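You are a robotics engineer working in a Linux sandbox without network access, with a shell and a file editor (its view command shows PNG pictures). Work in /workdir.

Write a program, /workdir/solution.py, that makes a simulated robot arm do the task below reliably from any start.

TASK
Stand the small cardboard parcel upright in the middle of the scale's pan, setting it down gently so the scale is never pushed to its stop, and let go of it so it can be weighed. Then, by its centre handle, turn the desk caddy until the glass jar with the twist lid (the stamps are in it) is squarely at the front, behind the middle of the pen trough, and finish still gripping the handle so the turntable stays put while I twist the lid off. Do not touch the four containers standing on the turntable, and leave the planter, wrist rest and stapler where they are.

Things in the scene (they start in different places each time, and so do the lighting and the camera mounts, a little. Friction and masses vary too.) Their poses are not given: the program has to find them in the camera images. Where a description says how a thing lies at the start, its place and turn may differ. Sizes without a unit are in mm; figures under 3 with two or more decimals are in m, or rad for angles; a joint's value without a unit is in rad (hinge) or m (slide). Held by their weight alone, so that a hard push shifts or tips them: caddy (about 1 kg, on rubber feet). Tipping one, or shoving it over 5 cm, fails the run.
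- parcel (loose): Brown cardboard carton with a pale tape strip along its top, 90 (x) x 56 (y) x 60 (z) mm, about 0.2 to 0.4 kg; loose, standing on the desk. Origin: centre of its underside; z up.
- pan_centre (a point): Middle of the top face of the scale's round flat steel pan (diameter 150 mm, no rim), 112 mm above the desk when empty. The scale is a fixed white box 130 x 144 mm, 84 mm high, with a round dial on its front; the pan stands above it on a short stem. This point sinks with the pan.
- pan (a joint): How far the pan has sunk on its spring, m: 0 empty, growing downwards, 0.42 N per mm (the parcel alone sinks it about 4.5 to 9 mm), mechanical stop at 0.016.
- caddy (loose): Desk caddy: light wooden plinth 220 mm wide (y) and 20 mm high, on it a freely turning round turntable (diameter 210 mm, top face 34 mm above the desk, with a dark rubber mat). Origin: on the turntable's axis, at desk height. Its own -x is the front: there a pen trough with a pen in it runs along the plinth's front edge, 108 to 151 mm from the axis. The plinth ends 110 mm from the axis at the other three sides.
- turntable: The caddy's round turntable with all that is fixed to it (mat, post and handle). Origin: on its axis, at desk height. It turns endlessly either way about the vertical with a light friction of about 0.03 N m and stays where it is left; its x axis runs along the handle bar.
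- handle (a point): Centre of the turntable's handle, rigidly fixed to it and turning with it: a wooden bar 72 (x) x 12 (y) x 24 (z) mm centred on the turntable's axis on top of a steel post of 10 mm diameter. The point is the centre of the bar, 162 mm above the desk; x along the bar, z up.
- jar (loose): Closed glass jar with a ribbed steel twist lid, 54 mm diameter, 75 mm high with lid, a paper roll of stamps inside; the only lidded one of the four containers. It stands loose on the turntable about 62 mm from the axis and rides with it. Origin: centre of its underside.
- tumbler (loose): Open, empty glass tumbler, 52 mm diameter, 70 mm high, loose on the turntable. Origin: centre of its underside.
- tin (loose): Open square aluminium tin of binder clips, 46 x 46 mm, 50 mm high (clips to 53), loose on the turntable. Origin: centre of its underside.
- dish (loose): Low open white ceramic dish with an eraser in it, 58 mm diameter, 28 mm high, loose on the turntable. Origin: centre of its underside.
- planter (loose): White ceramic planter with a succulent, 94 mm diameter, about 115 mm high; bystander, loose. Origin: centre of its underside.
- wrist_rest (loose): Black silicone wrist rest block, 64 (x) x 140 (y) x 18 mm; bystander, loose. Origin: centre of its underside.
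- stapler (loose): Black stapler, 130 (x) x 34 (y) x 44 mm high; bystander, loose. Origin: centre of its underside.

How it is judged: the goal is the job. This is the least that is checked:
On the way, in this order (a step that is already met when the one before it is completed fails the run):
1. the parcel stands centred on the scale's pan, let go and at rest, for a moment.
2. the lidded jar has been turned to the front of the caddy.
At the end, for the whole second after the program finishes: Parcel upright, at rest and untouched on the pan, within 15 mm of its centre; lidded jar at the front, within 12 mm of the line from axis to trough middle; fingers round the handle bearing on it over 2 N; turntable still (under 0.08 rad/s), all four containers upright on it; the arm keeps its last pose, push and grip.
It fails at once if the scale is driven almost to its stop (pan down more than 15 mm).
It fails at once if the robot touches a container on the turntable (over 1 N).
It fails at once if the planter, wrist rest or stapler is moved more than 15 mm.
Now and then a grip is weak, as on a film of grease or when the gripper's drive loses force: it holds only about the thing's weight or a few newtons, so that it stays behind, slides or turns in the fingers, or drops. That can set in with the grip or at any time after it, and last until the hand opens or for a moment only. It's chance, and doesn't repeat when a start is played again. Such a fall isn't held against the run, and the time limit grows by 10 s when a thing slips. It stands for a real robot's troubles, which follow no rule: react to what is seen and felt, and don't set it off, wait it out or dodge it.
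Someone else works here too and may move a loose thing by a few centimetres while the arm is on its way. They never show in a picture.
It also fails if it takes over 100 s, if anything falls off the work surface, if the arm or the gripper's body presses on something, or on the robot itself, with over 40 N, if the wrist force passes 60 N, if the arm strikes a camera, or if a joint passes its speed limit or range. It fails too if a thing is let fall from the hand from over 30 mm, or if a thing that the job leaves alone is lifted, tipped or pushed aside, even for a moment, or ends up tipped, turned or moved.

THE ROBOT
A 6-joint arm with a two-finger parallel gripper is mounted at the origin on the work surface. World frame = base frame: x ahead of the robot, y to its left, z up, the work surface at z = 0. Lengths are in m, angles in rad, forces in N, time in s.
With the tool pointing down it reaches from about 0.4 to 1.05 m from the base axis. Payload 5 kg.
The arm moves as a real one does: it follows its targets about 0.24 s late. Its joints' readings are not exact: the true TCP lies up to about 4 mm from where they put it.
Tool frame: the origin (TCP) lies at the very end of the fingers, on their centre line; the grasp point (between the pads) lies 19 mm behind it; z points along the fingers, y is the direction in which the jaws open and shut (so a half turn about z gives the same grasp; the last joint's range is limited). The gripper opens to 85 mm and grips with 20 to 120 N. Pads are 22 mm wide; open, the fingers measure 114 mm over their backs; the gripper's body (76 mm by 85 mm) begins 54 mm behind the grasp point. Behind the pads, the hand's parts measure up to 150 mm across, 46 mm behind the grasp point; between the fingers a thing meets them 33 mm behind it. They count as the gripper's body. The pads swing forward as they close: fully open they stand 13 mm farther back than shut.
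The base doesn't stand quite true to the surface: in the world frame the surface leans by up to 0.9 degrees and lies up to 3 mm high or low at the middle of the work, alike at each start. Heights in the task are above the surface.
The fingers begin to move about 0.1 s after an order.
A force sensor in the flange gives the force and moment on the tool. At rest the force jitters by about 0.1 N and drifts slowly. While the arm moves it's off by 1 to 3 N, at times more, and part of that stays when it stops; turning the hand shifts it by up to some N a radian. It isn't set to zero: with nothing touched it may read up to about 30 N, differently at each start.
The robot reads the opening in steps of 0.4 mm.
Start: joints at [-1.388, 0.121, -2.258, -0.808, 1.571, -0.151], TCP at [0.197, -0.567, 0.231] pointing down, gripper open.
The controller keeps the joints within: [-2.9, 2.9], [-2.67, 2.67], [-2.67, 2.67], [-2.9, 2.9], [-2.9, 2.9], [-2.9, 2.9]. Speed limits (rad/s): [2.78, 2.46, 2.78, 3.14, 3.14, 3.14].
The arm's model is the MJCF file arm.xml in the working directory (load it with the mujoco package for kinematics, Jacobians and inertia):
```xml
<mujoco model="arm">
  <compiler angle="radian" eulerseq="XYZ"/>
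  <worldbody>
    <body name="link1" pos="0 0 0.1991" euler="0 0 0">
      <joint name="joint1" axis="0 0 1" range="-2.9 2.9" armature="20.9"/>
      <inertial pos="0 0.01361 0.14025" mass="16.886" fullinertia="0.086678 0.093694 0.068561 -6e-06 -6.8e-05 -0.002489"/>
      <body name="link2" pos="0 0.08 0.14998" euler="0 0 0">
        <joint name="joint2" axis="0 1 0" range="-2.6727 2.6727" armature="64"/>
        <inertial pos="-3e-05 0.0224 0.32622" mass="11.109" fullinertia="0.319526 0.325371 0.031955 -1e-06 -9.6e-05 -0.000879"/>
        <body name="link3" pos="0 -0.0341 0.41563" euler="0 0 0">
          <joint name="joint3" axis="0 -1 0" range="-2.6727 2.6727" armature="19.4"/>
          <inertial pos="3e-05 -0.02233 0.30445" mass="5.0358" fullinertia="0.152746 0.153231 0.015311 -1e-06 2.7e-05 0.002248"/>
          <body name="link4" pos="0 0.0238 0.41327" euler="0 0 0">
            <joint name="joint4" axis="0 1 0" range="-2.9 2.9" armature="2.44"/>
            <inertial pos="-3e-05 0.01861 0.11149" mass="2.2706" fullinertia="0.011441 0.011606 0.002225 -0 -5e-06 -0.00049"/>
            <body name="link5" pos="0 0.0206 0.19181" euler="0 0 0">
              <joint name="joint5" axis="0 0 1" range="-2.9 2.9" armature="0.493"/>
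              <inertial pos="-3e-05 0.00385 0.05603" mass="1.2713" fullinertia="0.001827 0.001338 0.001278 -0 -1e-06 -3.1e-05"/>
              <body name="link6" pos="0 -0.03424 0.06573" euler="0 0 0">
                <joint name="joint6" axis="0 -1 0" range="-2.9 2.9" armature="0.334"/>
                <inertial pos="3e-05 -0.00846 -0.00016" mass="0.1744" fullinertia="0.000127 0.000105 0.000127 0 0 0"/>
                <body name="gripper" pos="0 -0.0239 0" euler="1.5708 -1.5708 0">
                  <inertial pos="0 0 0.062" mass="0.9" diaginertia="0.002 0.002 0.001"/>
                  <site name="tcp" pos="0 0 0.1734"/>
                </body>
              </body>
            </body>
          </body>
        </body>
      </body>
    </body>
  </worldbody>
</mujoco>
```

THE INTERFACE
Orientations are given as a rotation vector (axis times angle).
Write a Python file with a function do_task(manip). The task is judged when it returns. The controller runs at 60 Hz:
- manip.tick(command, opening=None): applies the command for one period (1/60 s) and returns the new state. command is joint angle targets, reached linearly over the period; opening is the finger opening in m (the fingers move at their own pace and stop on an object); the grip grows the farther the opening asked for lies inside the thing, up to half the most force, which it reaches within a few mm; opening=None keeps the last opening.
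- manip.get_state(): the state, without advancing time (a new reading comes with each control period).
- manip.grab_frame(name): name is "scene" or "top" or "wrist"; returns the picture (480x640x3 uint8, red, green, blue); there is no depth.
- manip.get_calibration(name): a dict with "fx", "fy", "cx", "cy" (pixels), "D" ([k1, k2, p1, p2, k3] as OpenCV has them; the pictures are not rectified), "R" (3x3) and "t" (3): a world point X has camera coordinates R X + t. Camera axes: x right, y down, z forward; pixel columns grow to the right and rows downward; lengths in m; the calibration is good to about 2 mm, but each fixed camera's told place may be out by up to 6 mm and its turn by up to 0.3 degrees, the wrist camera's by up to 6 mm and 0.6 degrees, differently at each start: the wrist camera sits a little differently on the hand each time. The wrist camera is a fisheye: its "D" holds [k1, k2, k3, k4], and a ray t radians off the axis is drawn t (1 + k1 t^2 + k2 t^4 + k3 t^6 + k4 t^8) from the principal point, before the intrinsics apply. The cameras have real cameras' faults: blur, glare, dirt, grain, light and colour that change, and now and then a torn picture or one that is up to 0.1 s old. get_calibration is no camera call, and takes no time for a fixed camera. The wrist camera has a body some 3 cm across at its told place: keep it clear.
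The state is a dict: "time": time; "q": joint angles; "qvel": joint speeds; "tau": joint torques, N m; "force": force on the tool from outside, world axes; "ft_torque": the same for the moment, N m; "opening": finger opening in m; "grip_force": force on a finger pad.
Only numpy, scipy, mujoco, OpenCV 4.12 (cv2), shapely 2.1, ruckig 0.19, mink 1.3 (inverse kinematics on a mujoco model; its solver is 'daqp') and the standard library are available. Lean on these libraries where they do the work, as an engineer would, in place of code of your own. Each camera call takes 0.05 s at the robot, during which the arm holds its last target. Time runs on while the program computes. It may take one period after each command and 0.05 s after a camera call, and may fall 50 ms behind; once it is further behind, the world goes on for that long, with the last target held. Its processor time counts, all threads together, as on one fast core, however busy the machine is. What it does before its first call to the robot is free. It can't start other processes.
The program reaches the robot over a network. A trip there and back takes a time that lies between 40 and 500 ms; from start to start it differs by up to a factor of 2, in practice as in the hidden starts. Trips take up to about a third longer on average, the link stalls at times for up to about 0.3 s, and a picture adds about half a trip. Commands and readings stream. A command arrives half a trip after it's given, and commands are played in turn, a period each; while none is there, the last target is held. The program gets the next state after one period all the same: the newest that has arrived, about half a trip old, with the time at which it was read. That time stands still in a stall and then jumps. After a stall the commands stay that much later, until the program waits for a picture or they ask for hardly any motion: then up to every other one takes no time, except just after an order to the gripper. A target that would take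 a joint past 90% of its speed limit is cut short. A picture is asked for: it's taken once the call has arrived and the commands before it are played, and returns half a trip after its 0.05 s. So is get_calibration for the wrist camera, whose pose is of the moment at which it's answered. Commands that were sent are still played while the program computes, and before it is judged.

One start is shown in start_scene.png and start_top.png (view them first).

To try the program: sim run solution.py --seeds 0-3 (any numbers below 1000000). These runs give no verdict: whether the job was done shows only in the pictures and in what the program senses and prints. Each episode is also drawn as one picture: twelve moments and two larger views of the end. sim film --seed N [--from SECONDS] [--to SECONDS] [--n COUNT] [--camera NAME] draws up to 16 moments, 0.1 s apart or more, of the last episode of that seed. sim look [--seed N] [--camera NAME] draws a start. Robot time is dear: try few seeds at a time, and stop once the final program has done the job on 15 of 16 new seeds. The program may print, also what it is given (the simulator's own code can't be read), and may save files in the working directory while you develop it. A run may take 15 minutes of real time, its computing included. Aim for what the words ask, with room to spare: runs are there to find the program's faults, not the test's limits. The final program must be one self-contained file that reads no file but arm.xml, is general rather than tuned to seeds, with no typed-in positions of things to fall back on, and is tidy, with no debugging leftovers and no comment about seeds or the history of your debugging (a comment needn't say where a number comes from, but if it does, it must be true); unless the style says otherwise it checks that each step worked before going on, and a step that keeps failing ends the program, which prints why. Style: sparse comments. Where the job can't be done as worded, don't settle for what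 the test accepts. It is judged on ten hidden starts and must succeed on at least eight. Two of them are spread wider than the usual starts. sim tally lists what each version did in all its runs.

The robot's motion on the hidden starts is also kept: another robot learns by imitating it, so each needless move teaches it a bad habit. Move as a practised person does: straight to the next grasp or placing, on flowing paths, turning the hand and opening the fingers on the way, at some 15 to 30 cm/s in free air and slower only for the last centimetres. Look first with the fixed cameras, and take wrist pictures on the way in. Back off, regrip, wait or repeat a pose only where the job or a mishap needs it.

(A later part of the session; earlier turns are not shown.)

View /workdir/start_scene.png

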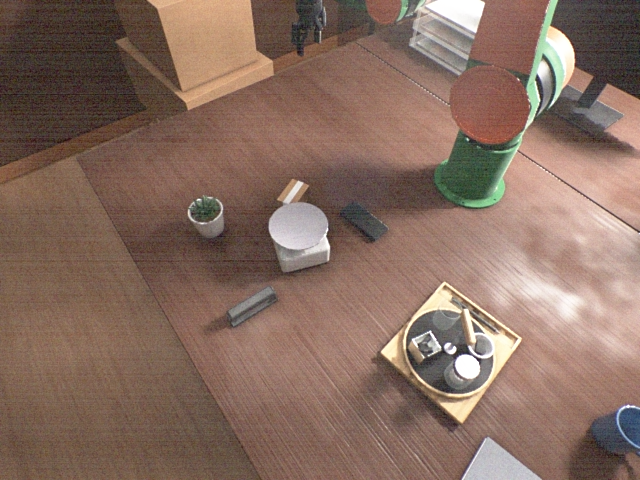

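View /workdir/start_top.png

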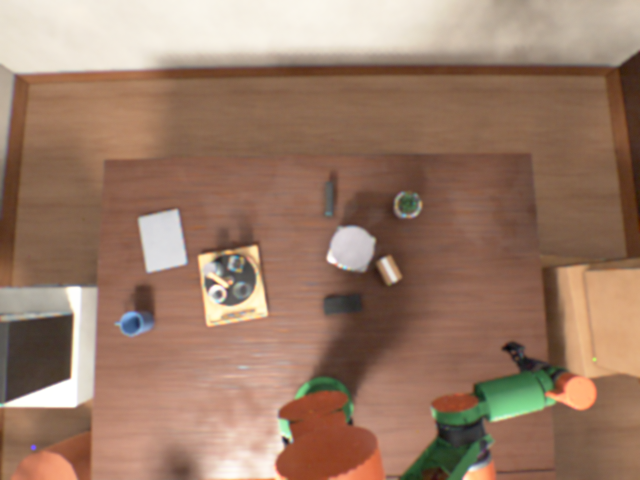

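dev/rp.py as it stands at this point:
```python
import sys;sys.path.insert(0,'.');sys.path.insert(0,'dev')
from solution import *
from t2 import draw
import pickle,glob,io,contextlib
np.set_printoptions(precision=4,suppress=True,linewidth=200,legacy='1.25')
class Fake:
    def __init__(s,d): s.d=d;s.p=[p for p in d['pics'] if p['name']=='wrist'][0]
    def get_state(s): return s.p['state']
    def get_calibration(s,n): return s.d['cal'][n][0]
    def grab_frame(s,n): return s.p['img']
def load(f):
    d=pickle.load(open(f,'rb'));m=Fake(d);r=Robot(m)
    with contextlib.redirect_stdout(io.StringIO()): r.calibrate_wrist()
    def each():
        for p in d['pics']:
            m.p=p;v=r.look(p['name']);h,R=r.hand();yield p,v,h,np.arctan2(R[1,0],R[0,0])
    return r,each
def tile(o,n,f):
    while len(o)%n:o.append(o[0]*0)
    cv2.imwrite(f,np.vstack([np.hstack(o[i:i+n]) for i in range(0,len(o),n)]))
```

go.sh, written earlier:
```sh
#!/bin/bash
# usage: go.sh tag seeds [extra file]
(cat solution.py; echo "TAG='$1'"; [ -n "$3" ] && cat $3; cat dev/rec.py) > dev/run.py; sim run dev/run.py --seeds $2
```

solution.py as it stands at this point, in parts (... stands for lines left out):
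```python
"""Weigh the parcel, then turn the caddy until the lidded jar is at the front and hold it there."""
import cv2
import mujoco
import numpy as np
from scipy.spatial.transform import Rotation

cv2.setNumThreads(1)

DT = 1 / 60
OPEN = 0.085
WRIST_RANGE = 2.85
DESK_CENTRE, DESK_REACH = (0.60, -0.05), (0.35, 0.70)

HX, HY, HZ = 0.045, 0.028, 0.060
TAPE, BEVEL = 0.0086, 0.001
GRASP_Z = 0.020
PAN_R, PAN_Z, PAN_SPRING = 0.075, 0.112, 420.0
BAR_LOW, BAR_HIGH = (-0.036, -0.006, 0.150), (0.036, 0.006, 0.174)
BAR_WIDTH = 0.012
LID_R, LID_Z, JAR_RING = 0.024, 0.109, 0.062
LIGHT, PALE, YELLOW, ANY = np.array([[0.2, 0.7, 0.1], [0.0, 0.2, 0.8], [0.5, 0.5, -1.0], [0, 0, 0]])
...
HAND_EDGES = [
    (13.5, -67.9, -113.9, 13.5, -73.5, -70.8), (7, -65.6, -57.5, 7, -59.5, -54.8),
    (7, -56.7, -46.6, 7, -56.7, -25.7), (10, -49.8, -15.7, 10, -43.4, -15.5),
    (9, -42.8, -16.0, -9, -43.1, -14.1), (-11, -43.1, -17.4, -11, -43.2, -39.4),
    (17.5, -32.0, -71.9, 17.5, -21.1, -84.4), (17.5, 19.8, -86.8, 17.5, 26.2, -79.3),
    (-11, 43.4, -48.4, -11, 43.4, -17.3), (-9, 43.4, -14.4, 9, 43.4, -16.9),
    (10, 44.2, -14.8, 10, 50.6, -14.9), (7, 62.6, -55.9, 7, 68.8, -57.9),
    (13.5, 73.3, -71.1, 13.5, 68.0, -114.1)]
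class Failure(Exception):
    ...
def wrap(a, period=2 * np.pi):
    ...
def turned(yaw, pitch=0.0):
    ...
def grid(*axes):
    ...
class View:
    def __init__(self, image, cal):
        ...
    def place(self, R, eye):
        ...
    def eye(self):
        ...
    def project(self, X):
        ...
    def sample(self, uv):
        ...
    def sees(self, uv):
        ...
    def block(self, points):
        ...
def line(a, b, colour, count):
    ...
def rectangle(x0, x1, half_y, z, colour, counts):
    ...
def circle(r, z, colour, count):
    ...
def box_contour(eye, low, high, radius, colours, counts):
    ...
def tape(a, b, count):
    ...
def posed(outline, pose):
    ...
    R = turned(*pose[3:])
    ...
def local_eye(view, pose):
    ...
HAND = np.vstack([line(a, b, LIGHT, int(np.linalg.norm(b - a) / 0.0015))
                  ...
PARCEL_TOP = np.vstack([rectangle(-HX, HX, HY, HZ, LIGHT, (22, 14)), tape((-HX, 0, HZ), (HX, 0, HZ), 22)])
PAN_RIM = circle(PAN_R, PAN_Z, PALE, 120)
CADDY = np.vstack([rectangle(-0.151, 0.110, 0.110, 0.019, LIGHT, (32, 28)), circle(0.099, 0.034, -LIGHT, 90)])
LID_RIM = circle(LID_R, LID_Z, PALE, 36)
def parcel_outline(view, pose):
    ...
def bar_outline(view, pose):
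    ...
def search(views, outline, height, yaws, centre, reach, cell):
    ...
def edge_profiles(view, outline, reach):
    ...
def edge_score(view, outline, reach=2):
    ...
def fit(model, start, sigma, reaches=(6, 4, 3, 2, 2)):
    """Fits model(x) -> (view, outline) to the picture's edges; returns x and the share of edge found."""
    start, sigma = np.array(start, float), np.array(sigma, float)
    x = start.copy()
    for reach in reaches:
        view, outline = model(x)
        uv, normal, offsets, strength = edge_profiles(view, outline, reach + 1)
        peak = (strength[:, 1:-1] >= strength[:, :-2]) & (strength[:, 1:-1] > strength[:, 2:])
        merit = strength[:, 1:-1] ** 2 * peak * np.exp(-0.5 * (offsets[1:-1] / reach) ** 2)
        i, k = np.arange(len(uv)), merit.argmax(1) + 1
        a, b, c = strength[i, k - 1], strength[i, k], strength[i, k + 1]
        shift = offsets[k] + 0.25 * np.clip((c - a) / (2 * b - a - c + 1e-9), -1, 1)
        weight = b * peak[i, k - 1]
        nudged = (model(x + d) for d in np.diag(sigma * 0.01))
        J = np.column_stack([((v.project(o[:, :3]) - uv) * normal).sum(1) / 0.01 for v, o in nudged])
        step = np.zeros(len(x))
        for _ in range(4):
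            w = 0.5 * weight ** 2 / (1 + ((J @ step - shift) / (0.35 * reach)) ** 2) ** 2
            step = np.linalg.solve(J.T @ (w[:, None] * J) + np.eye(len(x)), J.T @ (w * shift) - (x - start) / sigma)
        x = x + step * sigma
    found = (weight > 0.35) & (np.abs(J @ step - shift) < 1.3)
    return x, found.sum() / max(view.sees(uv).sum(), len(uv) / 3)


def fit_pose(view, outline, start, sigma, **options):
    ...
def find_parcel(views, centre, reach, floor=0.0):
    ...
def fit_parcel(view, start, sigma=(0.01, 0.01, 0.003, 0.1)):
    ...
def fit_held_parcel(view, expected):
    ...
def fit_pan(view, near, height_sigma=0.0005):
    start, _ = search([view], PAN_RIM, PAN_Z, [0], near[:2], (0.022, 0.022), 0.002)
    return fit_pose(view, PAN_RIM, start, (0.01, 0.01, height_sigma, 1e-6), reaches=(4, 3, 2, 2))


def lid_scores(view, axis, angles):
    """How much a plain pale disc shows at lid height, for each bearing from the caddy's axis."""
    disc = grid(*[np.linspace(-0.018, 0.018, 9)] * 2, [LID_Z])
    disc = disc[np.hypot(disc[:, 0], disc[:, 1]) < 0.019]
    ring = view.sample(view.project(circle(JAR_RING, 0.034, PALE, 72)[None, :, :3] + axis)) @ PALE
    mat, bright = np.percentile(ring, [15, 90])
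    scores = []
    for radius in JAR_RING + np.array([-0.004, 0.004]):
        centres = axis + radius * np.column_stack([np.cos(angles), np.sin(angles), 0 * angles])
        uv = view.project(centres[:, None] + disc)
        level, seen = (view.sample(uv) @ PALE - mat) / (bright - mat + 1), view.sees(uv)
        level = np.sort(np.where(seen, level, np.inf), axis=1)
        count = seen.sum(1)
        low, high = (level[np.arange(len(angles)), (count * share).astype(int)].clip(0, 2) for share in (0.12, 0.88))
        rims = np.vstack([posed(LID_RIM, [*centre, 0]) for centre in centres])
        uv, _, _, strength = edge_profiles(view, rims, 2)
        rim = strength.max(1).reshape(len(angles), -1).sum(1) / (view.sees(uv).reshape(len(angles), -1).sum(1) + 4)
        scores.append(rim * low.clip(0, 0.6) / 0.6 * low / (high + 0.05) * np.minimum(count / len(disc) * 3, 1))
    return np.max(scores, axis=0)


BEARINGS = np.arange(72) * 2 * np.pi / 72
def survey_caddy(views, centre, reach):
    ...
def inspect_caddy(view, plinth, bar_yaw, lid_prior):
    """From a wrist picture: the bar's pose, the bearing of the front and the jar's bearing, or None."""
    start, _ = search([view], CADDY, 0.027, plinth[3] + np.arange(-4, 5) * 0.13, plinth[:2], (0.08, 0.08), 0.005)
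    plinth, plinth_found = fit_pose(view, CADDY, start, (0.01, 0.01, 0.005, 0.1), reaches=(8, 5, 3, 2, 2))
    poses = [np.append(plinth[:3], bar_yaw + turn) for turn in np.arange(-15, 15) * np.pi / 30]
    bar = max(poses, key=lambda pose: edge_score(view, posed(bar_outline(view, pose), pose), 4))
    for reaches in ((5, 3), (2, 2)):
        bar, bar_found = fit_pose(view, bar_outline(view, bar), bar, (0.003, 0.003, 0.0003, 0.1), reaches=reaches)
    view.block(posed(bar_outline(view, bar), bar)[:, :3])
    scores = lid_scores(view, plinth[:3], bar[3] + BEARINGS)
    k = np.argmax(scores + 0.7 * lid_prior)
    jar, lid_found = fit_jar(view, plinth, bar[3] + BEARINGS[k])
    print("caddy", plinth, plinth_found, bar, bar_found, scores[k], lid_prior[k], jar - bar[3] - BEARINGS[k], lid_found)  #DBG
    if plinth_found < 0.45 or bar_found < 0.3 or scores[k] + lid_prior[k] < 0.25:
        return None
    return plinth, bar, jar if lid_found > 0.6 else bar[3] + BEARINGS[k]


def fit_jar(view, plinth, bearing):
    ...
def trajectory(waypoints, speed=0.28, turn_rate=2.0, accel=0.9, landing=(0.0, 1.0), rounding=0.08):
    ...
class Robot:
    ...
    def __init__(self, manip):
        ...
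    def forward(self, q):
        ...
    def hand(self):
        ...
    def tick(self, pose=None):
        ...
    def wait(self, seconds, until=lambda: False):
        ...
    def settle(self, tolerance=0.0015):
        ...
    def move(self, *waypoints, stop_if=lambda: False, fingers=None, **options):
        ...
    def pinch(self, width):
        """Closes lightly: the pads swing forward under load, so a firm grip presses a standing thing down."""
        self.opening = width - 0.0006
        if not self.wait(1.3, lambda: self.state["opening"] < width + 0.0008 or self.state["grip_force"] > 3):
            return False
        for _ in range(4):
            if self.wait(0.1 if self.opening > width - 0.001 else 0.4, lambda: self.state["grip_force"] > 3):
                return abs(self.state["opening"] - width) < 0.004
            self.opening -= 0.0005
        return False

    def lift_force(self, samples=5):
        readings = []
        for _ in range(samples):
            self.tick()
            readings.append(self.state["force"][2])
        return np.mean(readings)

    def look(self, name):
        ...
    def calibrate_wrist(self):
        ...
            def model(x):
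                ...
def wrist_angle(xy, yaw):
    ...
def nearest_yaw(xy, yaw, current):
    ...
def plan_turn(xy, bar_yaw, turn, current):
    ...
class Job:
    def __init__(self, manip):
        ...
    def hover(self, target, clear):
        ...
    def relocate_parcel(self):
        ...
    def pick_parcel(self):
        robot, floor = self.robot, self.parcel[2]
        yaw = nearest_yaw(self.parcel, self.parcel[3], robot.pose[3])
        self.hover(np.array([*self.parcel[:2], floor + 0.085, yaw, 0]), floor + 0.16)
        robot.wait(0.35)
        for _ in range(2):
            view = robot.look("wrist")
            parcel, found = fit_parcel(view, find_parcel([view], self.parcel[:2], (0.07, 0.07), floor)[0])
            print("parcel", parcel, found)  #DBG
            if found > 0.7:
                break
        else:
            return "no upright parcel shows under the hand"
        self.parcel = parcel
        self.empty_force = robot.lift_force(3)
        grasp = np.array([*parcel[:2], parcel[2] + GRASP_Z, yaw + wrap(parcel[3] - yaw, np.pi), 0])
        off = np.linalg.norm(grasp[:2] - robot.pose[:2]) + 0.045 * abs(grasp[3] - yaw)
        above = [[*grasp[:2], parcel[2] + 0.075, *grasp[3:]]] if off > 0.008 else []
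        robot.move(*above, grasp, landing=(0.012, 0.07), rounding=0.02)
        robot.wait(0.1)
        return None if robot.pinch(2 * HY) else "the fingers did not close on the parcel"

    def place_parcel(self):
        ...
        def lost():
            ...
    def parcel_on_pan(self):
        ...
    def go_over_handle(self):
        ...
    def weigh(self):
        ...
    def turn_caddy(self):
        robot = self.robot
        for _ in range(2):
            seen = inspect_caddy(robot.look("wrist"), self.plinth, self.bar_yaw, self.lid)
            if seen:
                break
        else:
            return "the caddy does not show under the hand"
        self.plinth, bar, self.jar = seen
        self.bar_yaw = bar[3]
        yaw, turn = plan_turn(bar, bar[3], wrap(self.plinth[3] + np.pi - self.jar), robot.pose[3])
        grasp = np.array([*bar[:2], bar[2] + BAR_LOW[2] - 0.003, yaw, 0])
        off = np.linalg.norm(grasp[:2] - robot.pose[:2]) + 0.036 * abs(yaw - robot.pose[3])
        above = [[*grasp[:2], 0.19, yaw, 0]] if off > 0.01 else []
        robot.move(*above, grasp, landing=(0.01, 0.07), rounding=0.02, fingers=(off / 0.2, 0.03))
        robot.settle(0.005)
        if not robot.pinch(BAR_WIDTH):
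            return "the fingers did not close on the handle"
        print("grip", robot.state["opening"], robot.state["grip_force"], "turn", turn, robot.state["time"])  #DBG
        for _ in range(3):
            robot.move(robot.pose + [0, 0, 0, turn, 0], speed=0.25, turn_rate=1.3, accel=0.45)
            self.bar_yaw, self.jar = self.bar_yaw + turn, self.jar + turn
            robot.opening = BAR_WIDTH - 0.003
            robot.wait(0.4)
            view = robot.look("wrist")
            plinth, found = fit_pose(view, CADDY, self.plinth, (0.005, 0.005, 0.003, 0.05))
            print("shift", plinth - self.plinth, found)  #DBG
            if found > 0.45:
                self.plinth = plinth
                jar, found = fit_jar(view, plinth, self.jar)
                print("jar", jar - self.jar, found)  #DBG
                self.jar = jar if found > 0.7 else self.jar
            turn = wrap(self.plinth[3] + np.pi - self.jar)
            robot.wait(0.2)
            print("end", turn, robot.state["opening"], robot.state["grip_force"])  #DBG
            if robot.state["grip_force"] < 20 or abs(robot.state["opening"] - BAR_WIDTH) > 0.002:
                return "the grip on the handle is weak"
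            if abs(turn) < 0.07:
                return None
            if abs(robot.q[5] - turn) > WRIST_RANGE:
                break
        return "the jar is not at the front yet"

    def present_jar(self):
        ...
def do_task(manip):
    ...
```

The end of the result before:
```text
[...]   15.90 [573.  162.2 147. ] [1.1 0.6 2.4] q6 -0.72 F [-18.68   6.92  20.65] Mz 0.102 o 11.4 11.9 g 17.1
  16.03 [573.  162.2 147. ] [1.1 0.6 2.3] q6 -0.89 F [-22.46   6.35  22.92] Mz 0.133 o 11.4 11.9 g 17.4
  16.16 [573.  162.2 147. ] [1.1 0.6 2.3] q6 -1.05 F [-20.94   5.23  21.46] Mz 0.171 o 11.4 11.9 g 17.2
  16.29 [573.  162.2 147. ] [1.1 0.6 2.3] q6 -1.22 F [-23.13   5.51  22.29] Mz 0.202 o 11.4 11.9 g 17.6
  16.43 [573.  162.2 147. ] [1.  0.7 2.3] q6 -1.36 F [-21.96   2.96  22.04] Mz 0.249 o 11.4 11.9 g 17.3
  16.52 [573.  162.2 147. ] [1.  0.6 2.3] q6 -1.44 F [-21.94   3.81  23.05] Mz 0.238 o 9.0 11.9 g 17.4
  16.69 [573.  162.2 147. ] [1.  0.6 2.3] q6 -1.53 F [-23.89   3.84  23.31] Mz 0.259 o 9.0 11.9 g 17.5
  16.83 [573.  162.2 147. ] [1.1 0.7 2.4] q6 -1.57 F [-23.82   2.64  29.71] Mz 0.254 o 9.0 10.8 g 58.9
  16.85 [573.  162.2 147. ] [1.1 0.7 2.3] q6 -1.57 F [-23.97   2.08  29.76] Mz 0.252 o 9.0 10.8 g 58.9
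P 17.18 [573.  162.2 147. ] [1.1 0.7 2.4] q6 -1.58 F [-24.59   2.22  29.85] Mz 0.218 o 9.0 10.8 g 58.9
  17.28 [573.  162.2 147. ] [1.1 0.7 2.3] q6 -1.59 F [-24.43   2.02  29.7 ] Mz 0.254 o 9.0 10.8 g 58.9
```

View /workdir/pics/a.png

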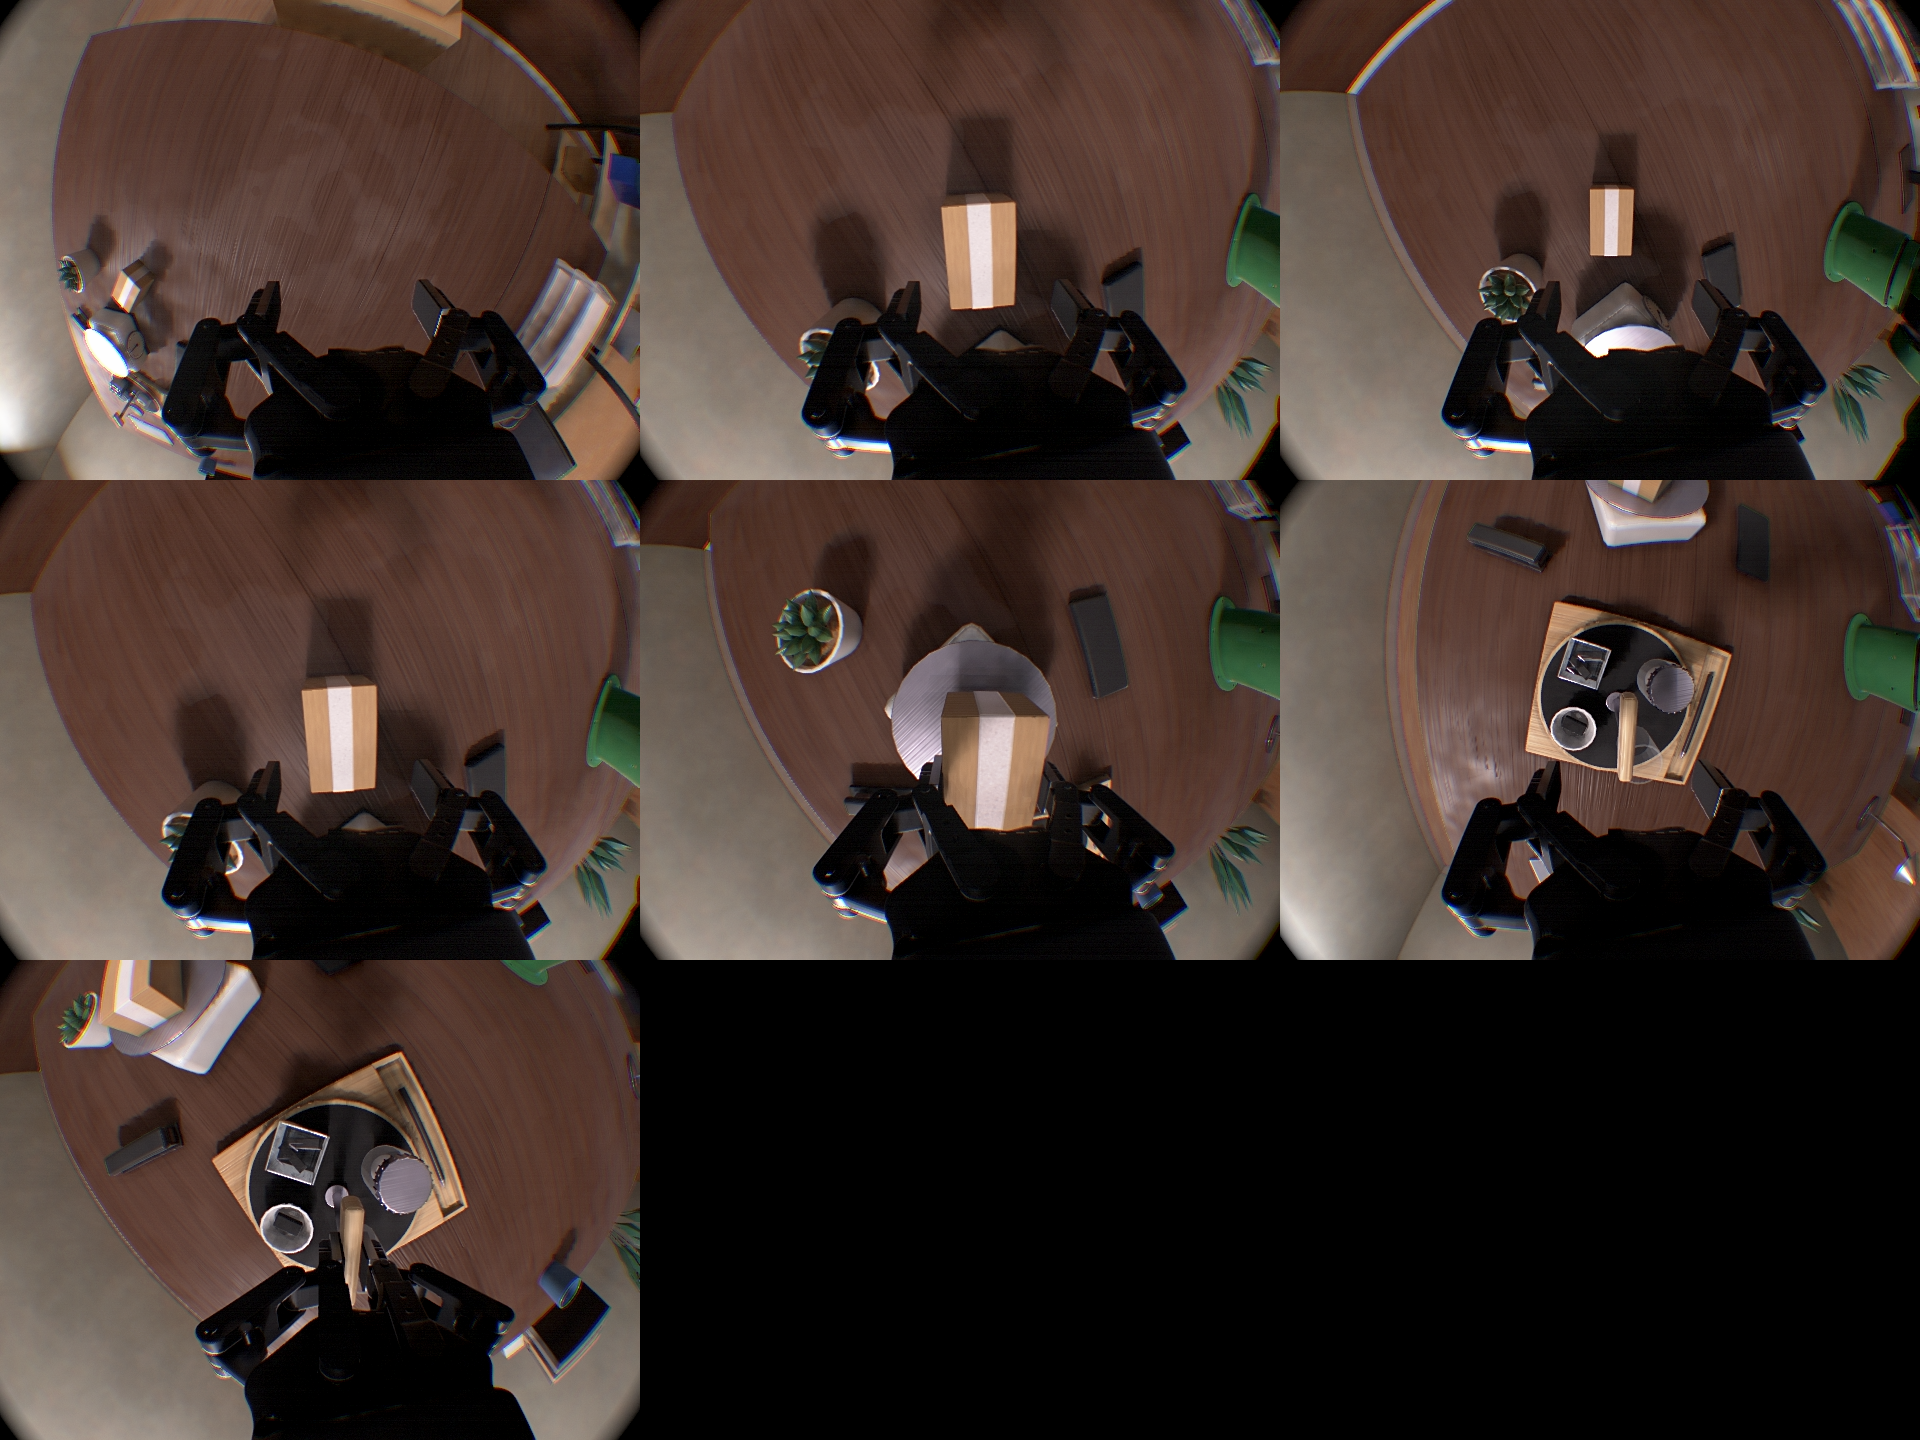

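```bash
cd /workdir; python - <<'E'
s=open('solution.py').read()
def rep(a,b):
    global s
    assert s.count(a)==1,a
    s=s.replace(a,b)
a=s.index("        if not self.wait(1.3, lambda: self.state");b=s.index("    def lift_force")
s=s[:a]+'''        for _ in range(4):
            if self.wait(0.9, lambda: self.state["opening"] < width + 0.001 and self.state["grip_force"] > 3):
                return self.state["opening"] > width - 0.003
            self.opening -= 0.0006
        return False

'''+s[b:]
rep("robot.move(*above, grasp, landing=(0.012, 0.07), rounding=0.02)","robot.move(*above, grasp, **APPROACH)")
rep("robot.move(*above, grasp, landing=(0.01, 0.07), rounding=0.02, fingers=(off / 0.2, 0.03))\n        robot.settle(0.005)","robot.move(*above, grasp, fingers=(off / 0.1, 0.024), **APPROACH)\n        robot.settle(0.0025)")
rep("""        print("grip", robot""","""        robot.move([*grasp[:2], robot.hand()[0][2] + 0.0005, yaw, 0]) if False else None  #DBG
        print("grip", robot""")
s=s.replace("        robot.move([*grasp[:2], robot.hand()[0][2] + 0.0005, yaw, 0]) if False else None  #DBG\n","        grasp[2] = robot.hand()[0][2] + 0.0004\n        robot.tick(grasp)\n")
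rep("WRIST_RANGE = 2.85\n","WRIST_RANGE = 2.85\nAPPROACH = dict(speed=0.16, accel=0.4, landing=(0.005, 0.04), rounding=0.02)\n")
rep("low.clip(0, 0.6) / 0.6 * low / (high + 0.05)","np.minimum(low / 0.3, 1) * low / (high + 0.03)")
rep("""    start, _ = search([view], PAN_RIM, PAN_Z, [0], near[:2], (0.022, 0.022), 0.002)
    return fit_pose(view, PAN_RIM, start, (0.01, 0.01, height_sigma, 1e-6), reaches=(4, 3, 2, 2))
""","""    start, _ = search([view], PAN_RIM, PAN_Z, [0], near[:2], (0.022, 0.022), 0.002)
    fits = [fit_pose(view, PAN_RIM, pose, (0.01, 0.01, height_sigma, 1e-6), reaches=(4, 3, 2, 2)) for pose in (start, near)]
    return max(fits, key=lambda result: result[1])
""")
open('solution.py','w').write(s)
E
cat > dev/t5.py <<'E'
from rp import *
for f in sorted(glob.glob('data/cap*')):
    d=pickle.load(open(f,'rb'));V=[View(d[n],d[n+'_cal']) for n in('scene','top')]
    p,b,lid,s=survey_caddy(V,DESK_CENTRE,DESK_REACH);k=lid.argmax()
    pan,ps=search(V, PAN_RIM, PAN_Z, [0], DESK_CENTRE, DESK_REACH, 0.004)
    print('%.2f %.2f %4.0f'%(lid.max(),lid[np.abs(wrap(BEARINGS-BEARINGS[k]))>.6].max(),np.degrees(wrap(p[3]+np.pi-b-BEARINGS[k]))),[(fit_pan(v,pan)[0][:2]-pan[:2],round(fit_pan(v,pan)[1],2)) for v in V])
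for f in sorted(glob.glob(sys.argv[1])):
  r,each=load(f)
  for p,v,h,yaw in each():
    if p['name']=='wrist' and h[1]>.05 and h[2]>.18:
      pl,b,lid,_=survey_caddy([v],h[:2],(.05,.05));k=lid.argmax();print(f,'%.2f %.2f %4.0f'%(lid.max(),lid[np.abs(wrap(BEARINGS-BEARINGS[k]))>.6].max(),np.degrees(wrap(pl[3]+np.pi-b-BEARINGS[k]))))
E
python dev/t5.py 'data/[abc][_o]*'
```

```text
0.56 0.24 -140 [(array([-0.0024, -0.0056]), 0.67), (array([ 0.0085, -0.006 ]), 0.62)]
0.66 0.28   48 [(array([-0.0041, -0.0032]), 0.54), (array([-0.0139,  0.    ]), 0.84)]
0.66 0.19  139 [(array([0.0021, 0.0065]), 0.68), (array([ 0.0064, -0.0055]), 0.62)]
0.47 0.20 -142 [(array([ 0.0018, -0.0049]), 0.67), (array([-0.0017, -0.0069]), 0.82)]
0.62 0.20   43 [(array([ 0.0037, -0.0037]), 0.61), (array([ 0.0003, -0.0117]), 0.72)]
0.45 0.16  -39 [(array([-0.0004, -0.0053]), 0.54), (array([-0.004 , -0.0049]), 0.64)]
0.61 0.13  136 [(array([ 0.0044, -0.0005]), 0.73), (array([-0.0024, -0.0067]), 0.71)]
0.67 0.18 -134 [(array([ 0.0038, -0.0004]), 0.78), (array([-0.002 , -0.0058]), 0.72)]
0.59 0.15 -134 [(array([-0.0056,  0.0029]), 0.6), (array([ 0.0044, -0.0041]), 0.44)]
0.67 0.17  139 [(array([0.0026, 0.0012]), 0.72), (array([ 0.0043, -0.0058]), 0.7)]
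0.70 0.17   41 [(array([0.0051, 0.0014]), 0.74), (array([ 0.0014, -0.0058]), 0.72)]
0.74 0.25 -134 [(array([0.0074, 0.002 ]), 0.75), (array([ 0.0025, -0.0023]), 0.43)]
0.48 0.33  -53 [(array([-0.0044, -0.0006]), 0.59), (array([-0.0098, -0.003 ]), 0.62)]
0.73 0.23  140 [(array([-0.0022, -0.0015]), 0.7), (array([ 0.0029, -0.0019]), 0.82)]
data/a_1799218548194.pkl 0.62 0.33 -139
data/a_1799218549530.pkl 0.51 0.31  138
data/a_1799218626294.pkl 0.54 0.05   43
data/b_1799218986990.pkl 0.46 0.24 -142
data/b_1799218989333.pkl 0.63 0.19  135
data/b_1799219002058.pkl 0.60 0.17   48
data/b_1799219003138.pkl 0.21 0.15   36
data/b_1799219048375.pkl 0.60 0.15  144
data/b_1799219055555.pkl 0.71 0.11 -134
data/col_1799217940668.pkl 0.49 0.22 -139
data/col_1799217940668.pkl 0.53 0.02 -139
data/col_1799217940668.pkl 0.51 0.27 -140
data/col_1799217942296.pkl 0.61 0.18   43
data/col_1799217942296.pkl 0.71 0.06   43
data/col_1799217942296.pkl 0.61 0.09   43
```

```bash
cd /workdir; cat > dev/t6.py <<'E'
from rp import *
import solution as S
def lid2(view, axis, angles):
    disc = grid(*[np.linspace(-0.018, 0.018, 9)] * 2, [LID_Z]); disc = disc[np.hypot(disc[:, 0], disc[:, 1]) < 0.019]
    ring = view.sample(view.project(circle(JAR_RING, 0.034, PALE, 72)[None, :, :3] + axis)) @ PALE
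    mat, bright = np.percentile(ring, [15, 90]);scores = []
    for radius in JAR_RING + np.array(RAD):
        centres = axis + radius * np.column_stack([np.cos(angles), np.sin(angles), 0 * angles])
        uv = view.project(centres[:, None] + disc)
        col=sum(view.sample(uv+o) for o in ([1,0],[-1,0],[0,1],[0,-1],[0,0]))/5
        level, seen = (col @ np.array(COL) - mat) / (bright - mat + 1), view.sees(uv)
        level = np.sort(np.where(seen, level, np.inf), axis=1);count = seen.sum(1)
        low, high = (level[np.arange(len(angles)), (count * share).astype(int)].clip(0, 2) for share in (0.12, 0.88))
        rims = np.vstack([posed(circle(LID_R,LID_Z,RIM,36), [*centre, 0]) for centre in centres])
        uv, _, _, strength = edge_profiles(view, rims, 2)
        rim = strength.max(1).reshape(len(angles), -1).sum(1) / (view.sees(uv).reshape(len(angles), -1).sum(1) + 4)
        scores.append(rim * np.minimum(low / 0.3, 1) * low / (high + 0.03) * np.minimum(count / len(disc) * 3, 1))
    return np.max(scores, axis=0)
cases=[];orig=S.lid_scores
def rec(v,a,an): cases.append((v,a,an));return orig(v,a,an)
S.lid_scores=rec;truth=[]
for f in sorted(glob.glob('data/[ab]_*')):
  r,each=load(f);V=[];n=len(cases)
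  for p,v,h,yaw in each():
    if p['name']!='wrist' and len(V)<2:
        V.append(v)
        if len(V)==2: pl,b,lid,_=survey_caddy(V,DESK_CENTRE,DESK_REACH);j=b+BEARINGS[lid.argmax()]
    if p['name']=='wrist' and h[1]>.05 and h[2]>.18:
      with contextlib.redirect_stdout(io.StringIO()): inspect_caddy(v,pl,b,lid)
  truth+=[j]*(len(cases)-n)
for RIM,COL,RAD in((PALE,PALE,[-.004,.004]),(ANY,PALE,[-.004,.004]),(PALE,PALE,[-.005,0,.005]),(ANY,PALE,[-.005,0,.005]),(ANY,[-.5,0,1.5],[-.005,0,.005])):
  o=[]
  for (v,a,an),j in zip(cases,truth):
    s=lid2(v,a,an);m=np.abs(wrap(an-j))<.6;o.append((s[m].max(),s[~m].max()))
  o=np.array(o).reshape(-1,3,2);print(RIM,COL,RAD);print(np.round(o.transpose(1,2,0).reshape(6,-1),2))
E
python dev/t6.py
```

```text
[0.  0.2 0.8] [0.  0.2 0.8] [-0.004, 0.004]
[[0.51 0.71 0.66 0.5  0.76 0.56 0.25 0.75 0.76]
 [0.4  0.39 0.53 0.39 0.2  0.38 0.24 0.36 0.45]
 [0.54 0.59 0.64 0.45 0.46 0.67 0.55 0.61 0.58]
 [0.22 0.25 0.21 0.23 0.23 0.35 0.21 0.13 0.21]
 [0.59 0.49 0.53 0.44 0.64 0.58 0.16 0.6  0.71]
 [0.28 0.35 0.05 0.25 0.2  0.16 0.22 0.27 0.12]]
[0. 0. 0.] [0.  0.2 0.8] [-0.004, 0.004]
[[0.49 0.7  0.64 0.5  0.74 0.62 0.23 0.74 0.74]
 [0.38 0.42 0.56 0.42 0.2  0.4  0.31 0.37 0.49]
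 [0.5  0.55 0.62 0.43 0.43 0.62 0.53 0.57 0.56]
 [0.28 0.29 0.21 0.3  0.24 0.34 0.27 0.16 0.29]
 [0.57 0.49 0.55 0.43 0.63 0.56 0.18 0.58 0.7 ]
 [0.33 0.39 0.05 0.3  0.23 0.19 0.25 0.31 0.12]]
[0.  0.2 0.8] [0.  0.2 0.8] [-0.005, 0, 0.005]
[[0.51 0.71 0.66 0.49 0.76 0.56 0.24 0.75 0.76]
 [0.38 0.41 0.54 0.41 0.3  0.41 0.27 0.36 0.46]
 [0.54 0.6  0.66 0.45 0.46 0.67 0.56 0.61 0.62]
 [0.23 0.26 0.23 0.22 0.23 0.37 0.22 0.14 0.21]
 [0.58 0.61 0.55 0.43 0.63 0.63 0.14 0.66 0.71]
 [0.27 0.36 0.04 0.29 0.22 0.17 0.24 0.3  0.1 ]]
[0. 0. 0.] [0.  0.2 0.8] [-0.005, 0, 0.005]
[[0.49 0.7  0.64 0.49 0.74 0.63 0.25 0.74 0.74]
 [0.37 0.43 0.57 0.43 0.3  0.39 0.34 0.37 0.51]
 [0.5  0.56 0.64 0.44 0.44 0.62 0.54 0.56 0.6 ]
 [0.29 0.3  0.23 0.3  0.24 0.36 0.25 0.16 0.3 ]
 [0.58 0.59 0.54 0.41 0.61 0.61 0.14 0.64 0.7 ]
 [0.33 0.39 0.05 0.31 0.28 0.2  0.26 0.32 0.11]]
[0. 0. 0.] [-0.5, 0, 1.5] [-0.005, 0, 0.005]
[[0.47 0.69 0.63 0.49 0.74 0.61 0.22 0.74 0.74]
 [0.33 0.32 0.55 0.28 0.24 0.34 0.34 0.28 0.43]
 [0.49 0.54 0.63 0.43 0.41 0.61 0.58 0.54 0.57]
 [0.22 0.27 0.23 0.31 0.2  0.32 0.26 0.06 0.34]
 [0.58 0.57 0.54 0.44 0.63 0.61 0.14 0.7  0.7 ]
 [0.29 0.24 0.06 0.17 0.26 0.19 0.29 0.33 0.15]]
```

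```bash
cd /workdir; cat > dev/t7.py <<'E'
from rp import *
o=[]
for f in sorted(glob.glob(sys.argv[1])):
  r,each=load(f);V=[]
  for p,v,h,yaw in each():
    if p['name']!='wrist' and len(V)<2:
        V.append(v)
        if len(V)==2: pl,b,lid,_=survey_caddy(V,DESK_CENTRE,DESK_REACH)
    if p['name']=='wrist' and h[1]>.05 and h[2]>.18:
      with contextlib.redirect_stdout(io.StringIO()): P,bar,jar=inspect_caddy(v,pl,b,lid)
      l,s=fit_pose(v,LID_RIM,np.r_[P[:3]+turned(jar)[:,0]*.062,0],(.005,.005,.001,1e-6));print(f,np.linalg.norm(l[:2]-P[:2]),s)
      o.append(draw(v,[posed(LID_RIM,l),posed(CADDY,P),posed(bar_outline(v,bar),bar)],P[:3]+[0,0,.07],95))
tile(o,3,'pics/a.png')
E
python dev/t7.py 'data/b_*'
```

View /workdir/pics/a.png

```text
data/b_1799218986990.pkl 0.05950726047730585 0.9722222222222222
data/b_1799218989333.pkl 0.06363956248816835 1.0
data/b_1799219002058.pkl 0.06224238612329596 1.0
data/b_1799219003138.pkl 0.06047700686026188 0.9166666666666666
data/b_1799219048375.pkl 0.06210409756588267 0.8333333333333334
data/b_1799219055555.pkl 0.0640291139911485 1.0
```

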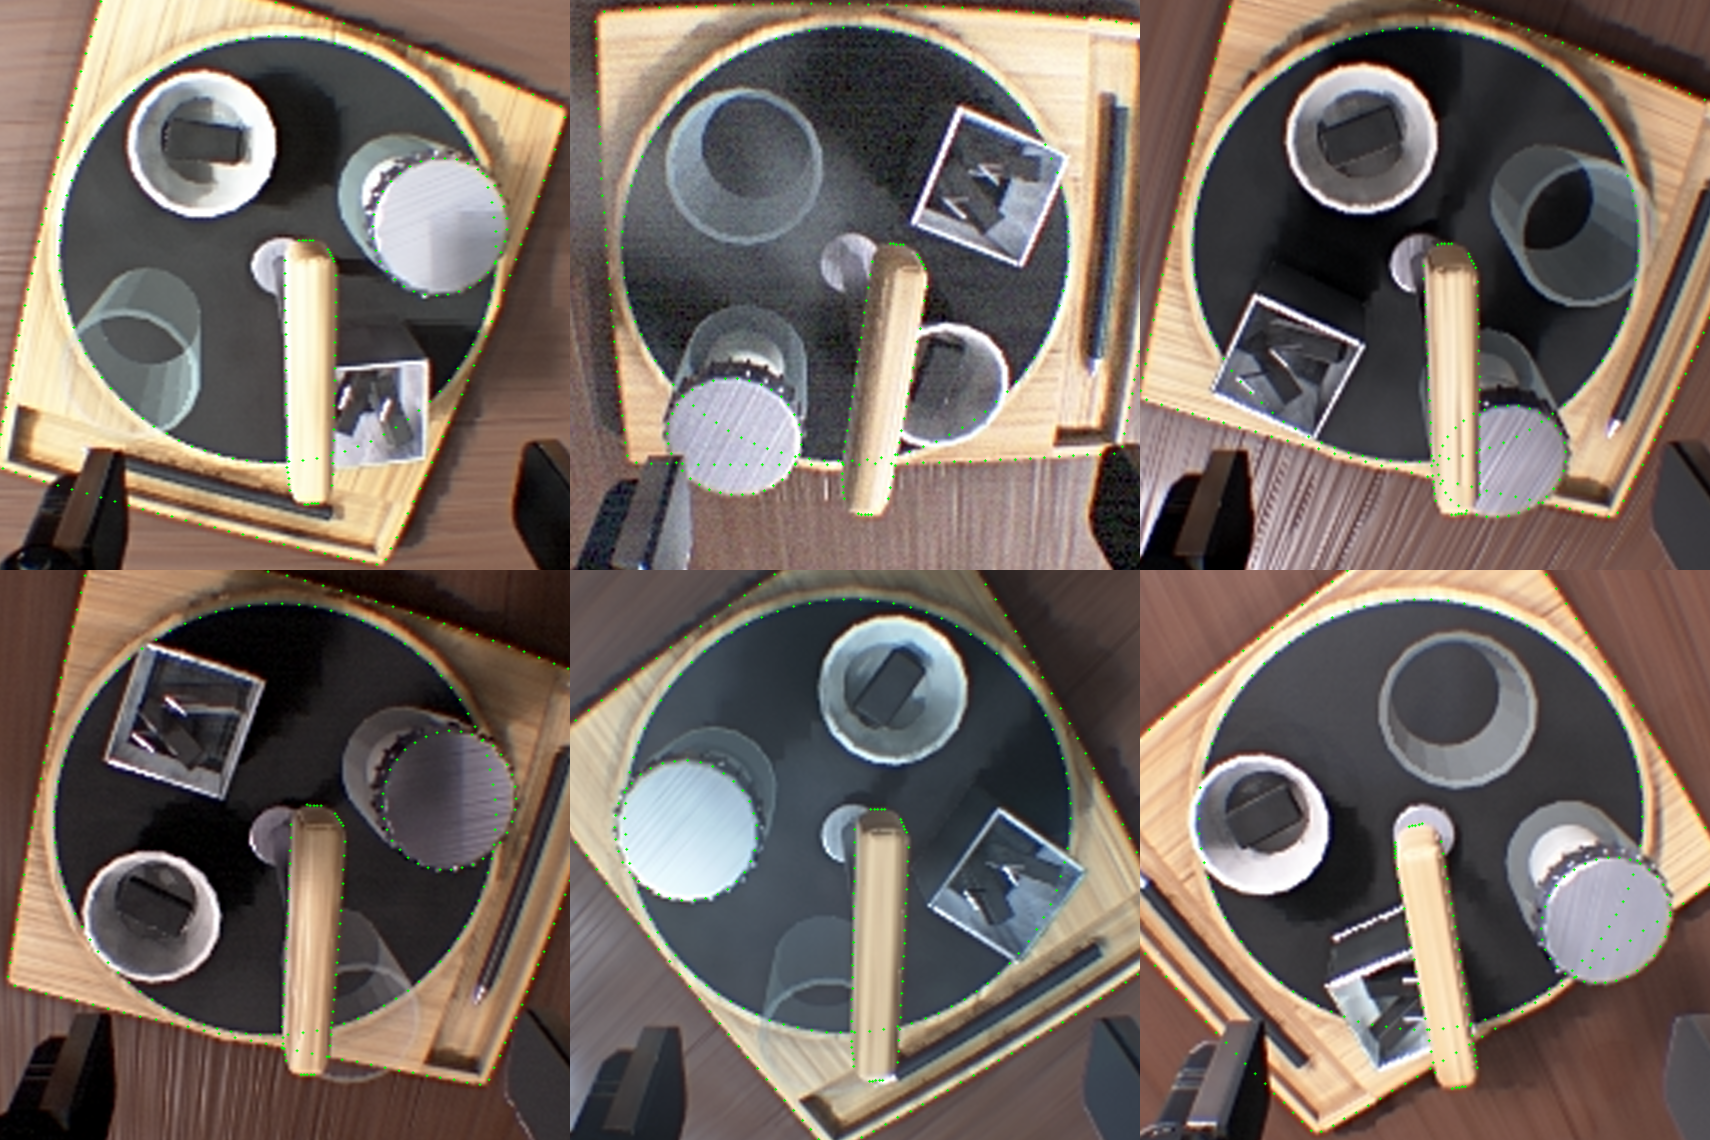

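```bash
cd /workdir; python - <<'E'
s=open('solution.py').read()
def rep(a,b):
    global s
    assert s.count(a)==1,a
    s=s.replace(a,b)
rep("    k = np.argmax(scores + 0.7 * lid_prior)\n","    lid_prior = 0.8 * maximum_filter1d(lid_prior, 9, mode=\"wrap\") + 0.2 * lid_prior\n    k = np.argmax(scores + 1.5 * lid_prior)\n")
rep("from scipy.spatial","from scipy.ndimage import maximum_filter1d\nfrom scipy.spatial")
open('solution.py','w').write(s)
E
cat > dev/slip.py <<'E'
import os
_tick=Robot.tick
def _t(self,pose=None):
    o=self.opening
    if o==2*HY-0.012 and not hasattr(self,'_k'): self._k=0
    if hasattr(self,'_k'):
        self._k+=1
        if AT<=self._k*DT<AT+DUR and o<0.05: self.opening=LOOSE
    _tick(self,pose); self.opening=o
Robot.tick=_t
E
run(){ (echo "AT,DUR,LOOSE=$2"; cat dev/slip.py) > dev/s.py; dev/go.sh s $1 dev/s.py | grep -v "mount\|survey\|pans\|^[0-9] run"; }
run 9 0.7,0.3,0.058; run 10 1.0,0.3,0.058; run 11 1.3,0.3,0.058; run 12 0.7,0.05,0.0566
```

```text
seed 9: ran (25.07 s, 0.88 s of it while the program computed)
  peaks (forces smoothed over 0.04 s; joint_speed as a share of its limit): {'wrist_N': 32.1, 'joint_speed': 0.39}; upsets: ['parcel was moved 22 mm at 3.3 s']
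  printed:
    parcel [ 0.4362 -0.3632 -0.0048  1.3709] 0.8378378378378378
    the parcel slipped out of the fingers
    relocate [(array([ 0.438 , -0.2717,  0.    ,  1.3963]), 0.30348542640949117), (array([ 0.636, -0.114,  0.105,  2.618]), 0.16783553156359443)]
    parcel [ 0.4407 -0.2793  0.0055  1.3856] 0.5
    parcel [ 0.4397 -0.2786  0.0034  1.3855] 0.4885057471264368
    no upright parcel shows under the hand
    relocate [(array([ 0.442 , -0.2757,  0.    ,  1.3963]), 0.3738304554730996), (array([ 0.574 , -0.076 ,  0.105 ,  1.5708]), 0.11819861373650115)]
    parcel [ 0.4408 -0.2799  0.0065  1.3866] 0.5
    parcel [ 0.4399 -0.2781  0.005   1.3866] 0.4885057471264368
    no upright parcel shows under the hand
    relocate [(array([ 0.446 , -0.2757,  0.    ,  1.3963]), 0.3605490991438942), (array([ 0.574 , -0.076 ,  0.105 ,  1.5708]), 0.12036471514306096)]
    parcel [ 0.4417 -0.2798  0.008   1.3869] 0.5
    parcel [ 0.4399 -0.2789  0.0056  1.3859] 0.5172413793103449
    no upright parcel shows under the hand
    relocate [(array([ 0.442 , -0.2757,  0.    ,  1.3963]), 0.3576834996541341), (array([ 0.574 , -0.076 ,  0.105 ,  1.5708]), 0.11803669268826333)]
    stopped: no upright parcel shows under the hand
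    data/s_1799219347708.pkl
seed 9 drawn, picture: /workdir/pics/film_33_9.png
seed 10: ran (35.3 s, 0.88 s of it while the program computed)
  peaks (forces smoothed over 0.04 s; joint_speed as a share of its limit): {'wrist_N': 21.79, 'joint_speed': 0.44}
  printed:
    parcel [ 0.4875 -0.3044 -0.0026  2.6028] 0.9367816091954023
    the parcel slipped out of the fingers
    relocate [(array([ 0.636 , -0.074 ,  0.    ,  2.9671]), 0.4026313650196996), (array([ 0.58 , -0.174,  0.105,  2.618]), 0.3238152032611014)]
    parcel [ 0.6626 -0.1199 -0.0004  1.3978] 0.26436781609195403
    parcel [ 0.6647 -0.1207 -0.0003  1.3799] 0.1839080459770115
    no upright parcel shows under the hand
    relocate [(array([ 0.732 , -0.262 ,  0.    ,  0.6981]), 0.3562525497085747), (array([ 0.58 , -0.174,  0.105,  2.618]), 0.34127810357630933)]
    parcel [ 0.7388 -0.2754  0.0006  1.0908] 0.28735632183908044
    parcel [ 0.7383 -0.2775 -0.0004  1.0734] 0.2774566473988439
    no upright parcel shows under the hand
    relocate [(array([ 0.668 , -0.122 ,  0.    ,  1.3963]), 0.3250465393066406), (array([ 0.58 , -0.172,  0.105,  2.618]), 0.4564858030998844)]
    parcel [ 0.58   -0.1765  0.1033  2.5811] 0.9022988505747126
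    held [-0.0009  0.0009 -0.0246] [-0.0039  0.019 ] 0.9603960396039604 pan [ 0.6187 -0.1393 -0.0039 -0.    ] 0.9506172839506173
    sink 0.0055 short 0.0033267468373147997 26.2417
    sink 0.0055 short -0.0006727285187663346 27.0417
    check scene [-0.0007 -0.0017] 0.972972972972973
    caddy [ 0.6384  0.1253 -0.0005  6.038 ] 0.925 [ 0.6386  0.1238 -0.0005  2.9298] 0.7053571428571429 0.6114933254935401 0.6922412189235567 0.0369152915134654 1.0
    grip 0.011872 10.767361521720886 turn 0.7150535459105498 31.5917
    shift [-0.0009  0.0004 -0.0002 -0.0003] 0.9397590361445783
    jar -0.002817064522076862 0.8888888888888888
    end 0.0025409502833113606 0.010759000000000001 58.43566954135895
    done
    data/s_1799219453174.pkl
seed 10 drawn, picture: /workdir/pics/film_34_10.png
seed 11: ran (23.57 s, 0.88 s of it while the program computed)
  peaks (forces smoothed over 0.04 s; joint_speed as a share of its limit): {'wrist_N': 22.84, 'joint_speed': 0.37}
  printed:
    parcel [ 0.5141 -0.4562 -0.0093  0.8304] 0.9137931034482759
    the parcel slipped out of the fingers
    relocate [(array([ 0.468 , -0.37  ,  0.    ,  1.2217]), 0.3261155314829158), (array([ 0.564 , -0.116 ,  0.105 ,  1.2217]), 0.13610105130864286)]
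    parcel [ 0.4639 -0.39    0.0029  1.2601] 0.5057471264367817
    parcel [ 0.4624 -0.3884  0.0003  1.2588] 0.4942528735632184
    no upright parcel shows under the hand
    relocate [(array([ 0.468 , -0.378 ,  0.    ,  1.2217]), 0.42066435978330413), (array([ 0.538 , -0.108 ,  0.105 ,  1.2217]), 0.112448506859261)]
    parcel [ 0.4633 -0.391   0.0034  1.2595] 0.5057471264367817
    parcel [ 0.4625 -0.39    0.0018  1.2586] 0.5172413793103449
    no upright parcel shows under the hand
    relocate [(array([ 0.468 , -0.378 ,  0.    ,  1.2217]), 0.449273778104234), (array([ 0.538 , -0.11  ,  0.105 ,  1.2217]), 0.1279715673631406)]
    parcel [ 0.4645 -0.3921  0.0054  1.2591] 0.5287356321839081
    parcel [ 0.4626 -0.3901  0.0019  1.2587] 0.5057471264367817
    no upright parcel shows under the hand
    relocate [(array([ 0.468 , -0.378 ,  0.    ,  1.2217]), 0.44356803236336545), (array([ 0.54  , -0.11  ,  0.105 ,  1.2217]), 0.12234625330032385)]
    stopped: no upright parcel shows under the hand
    data/s_1799219536465.pkl
seed 11 drawn, picture: /workdir/pics/film_35_11.png
seed 12: ran (20.27 s, 0.56 s of it while the program computed)
  peaks (forces smoothed over 0.04 s; joint_speed as a share of its limit): {'wrist_N': 28.06, 'joint_speed': 0.38}
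  printed:
    parcel [ 0.5783 -0.373  -0.002   0.3086] 0.9482758620689655
    held [-0.0022 -0.0001 -0.0311] [-0.0052  0.0056] 0.9423076923076923 pan [ 0.6111 -0.1742 -0.0065 -0.    ] 0.8289473684210527
    sink 0.008 short -0.0025064549912039245 10.3167
    sink 0.008 short -0.0008187706546917747 11.15
    check scene [-0.0027  0.001 ] 0.8735632183908046
    caddy [0.5109 0.1978 0.     6.052 ] 0.9038461538461539 [ 0.5107  0.1962 -0.      2.4606] 0.8482142857142857 0.2215287642833831 0.4704262597423201 -0.06041641055345859 0.8888888888888888
    grip 0.011872 14.253514856100082 turn -0.8860890358909401 16.3667
    shift [ 0.0003 -0.0011 -0.0001  0.002 ] 0.93125
    jar 0.004666108181773154 0.9615384615384616
    end -0.002680054786708297 0.010759000000000001 58.47820222377777
    done
    data/s_1799219600713.pkl
seed 12 drawn, picture: /workdir/pics/film_36_12.png
```

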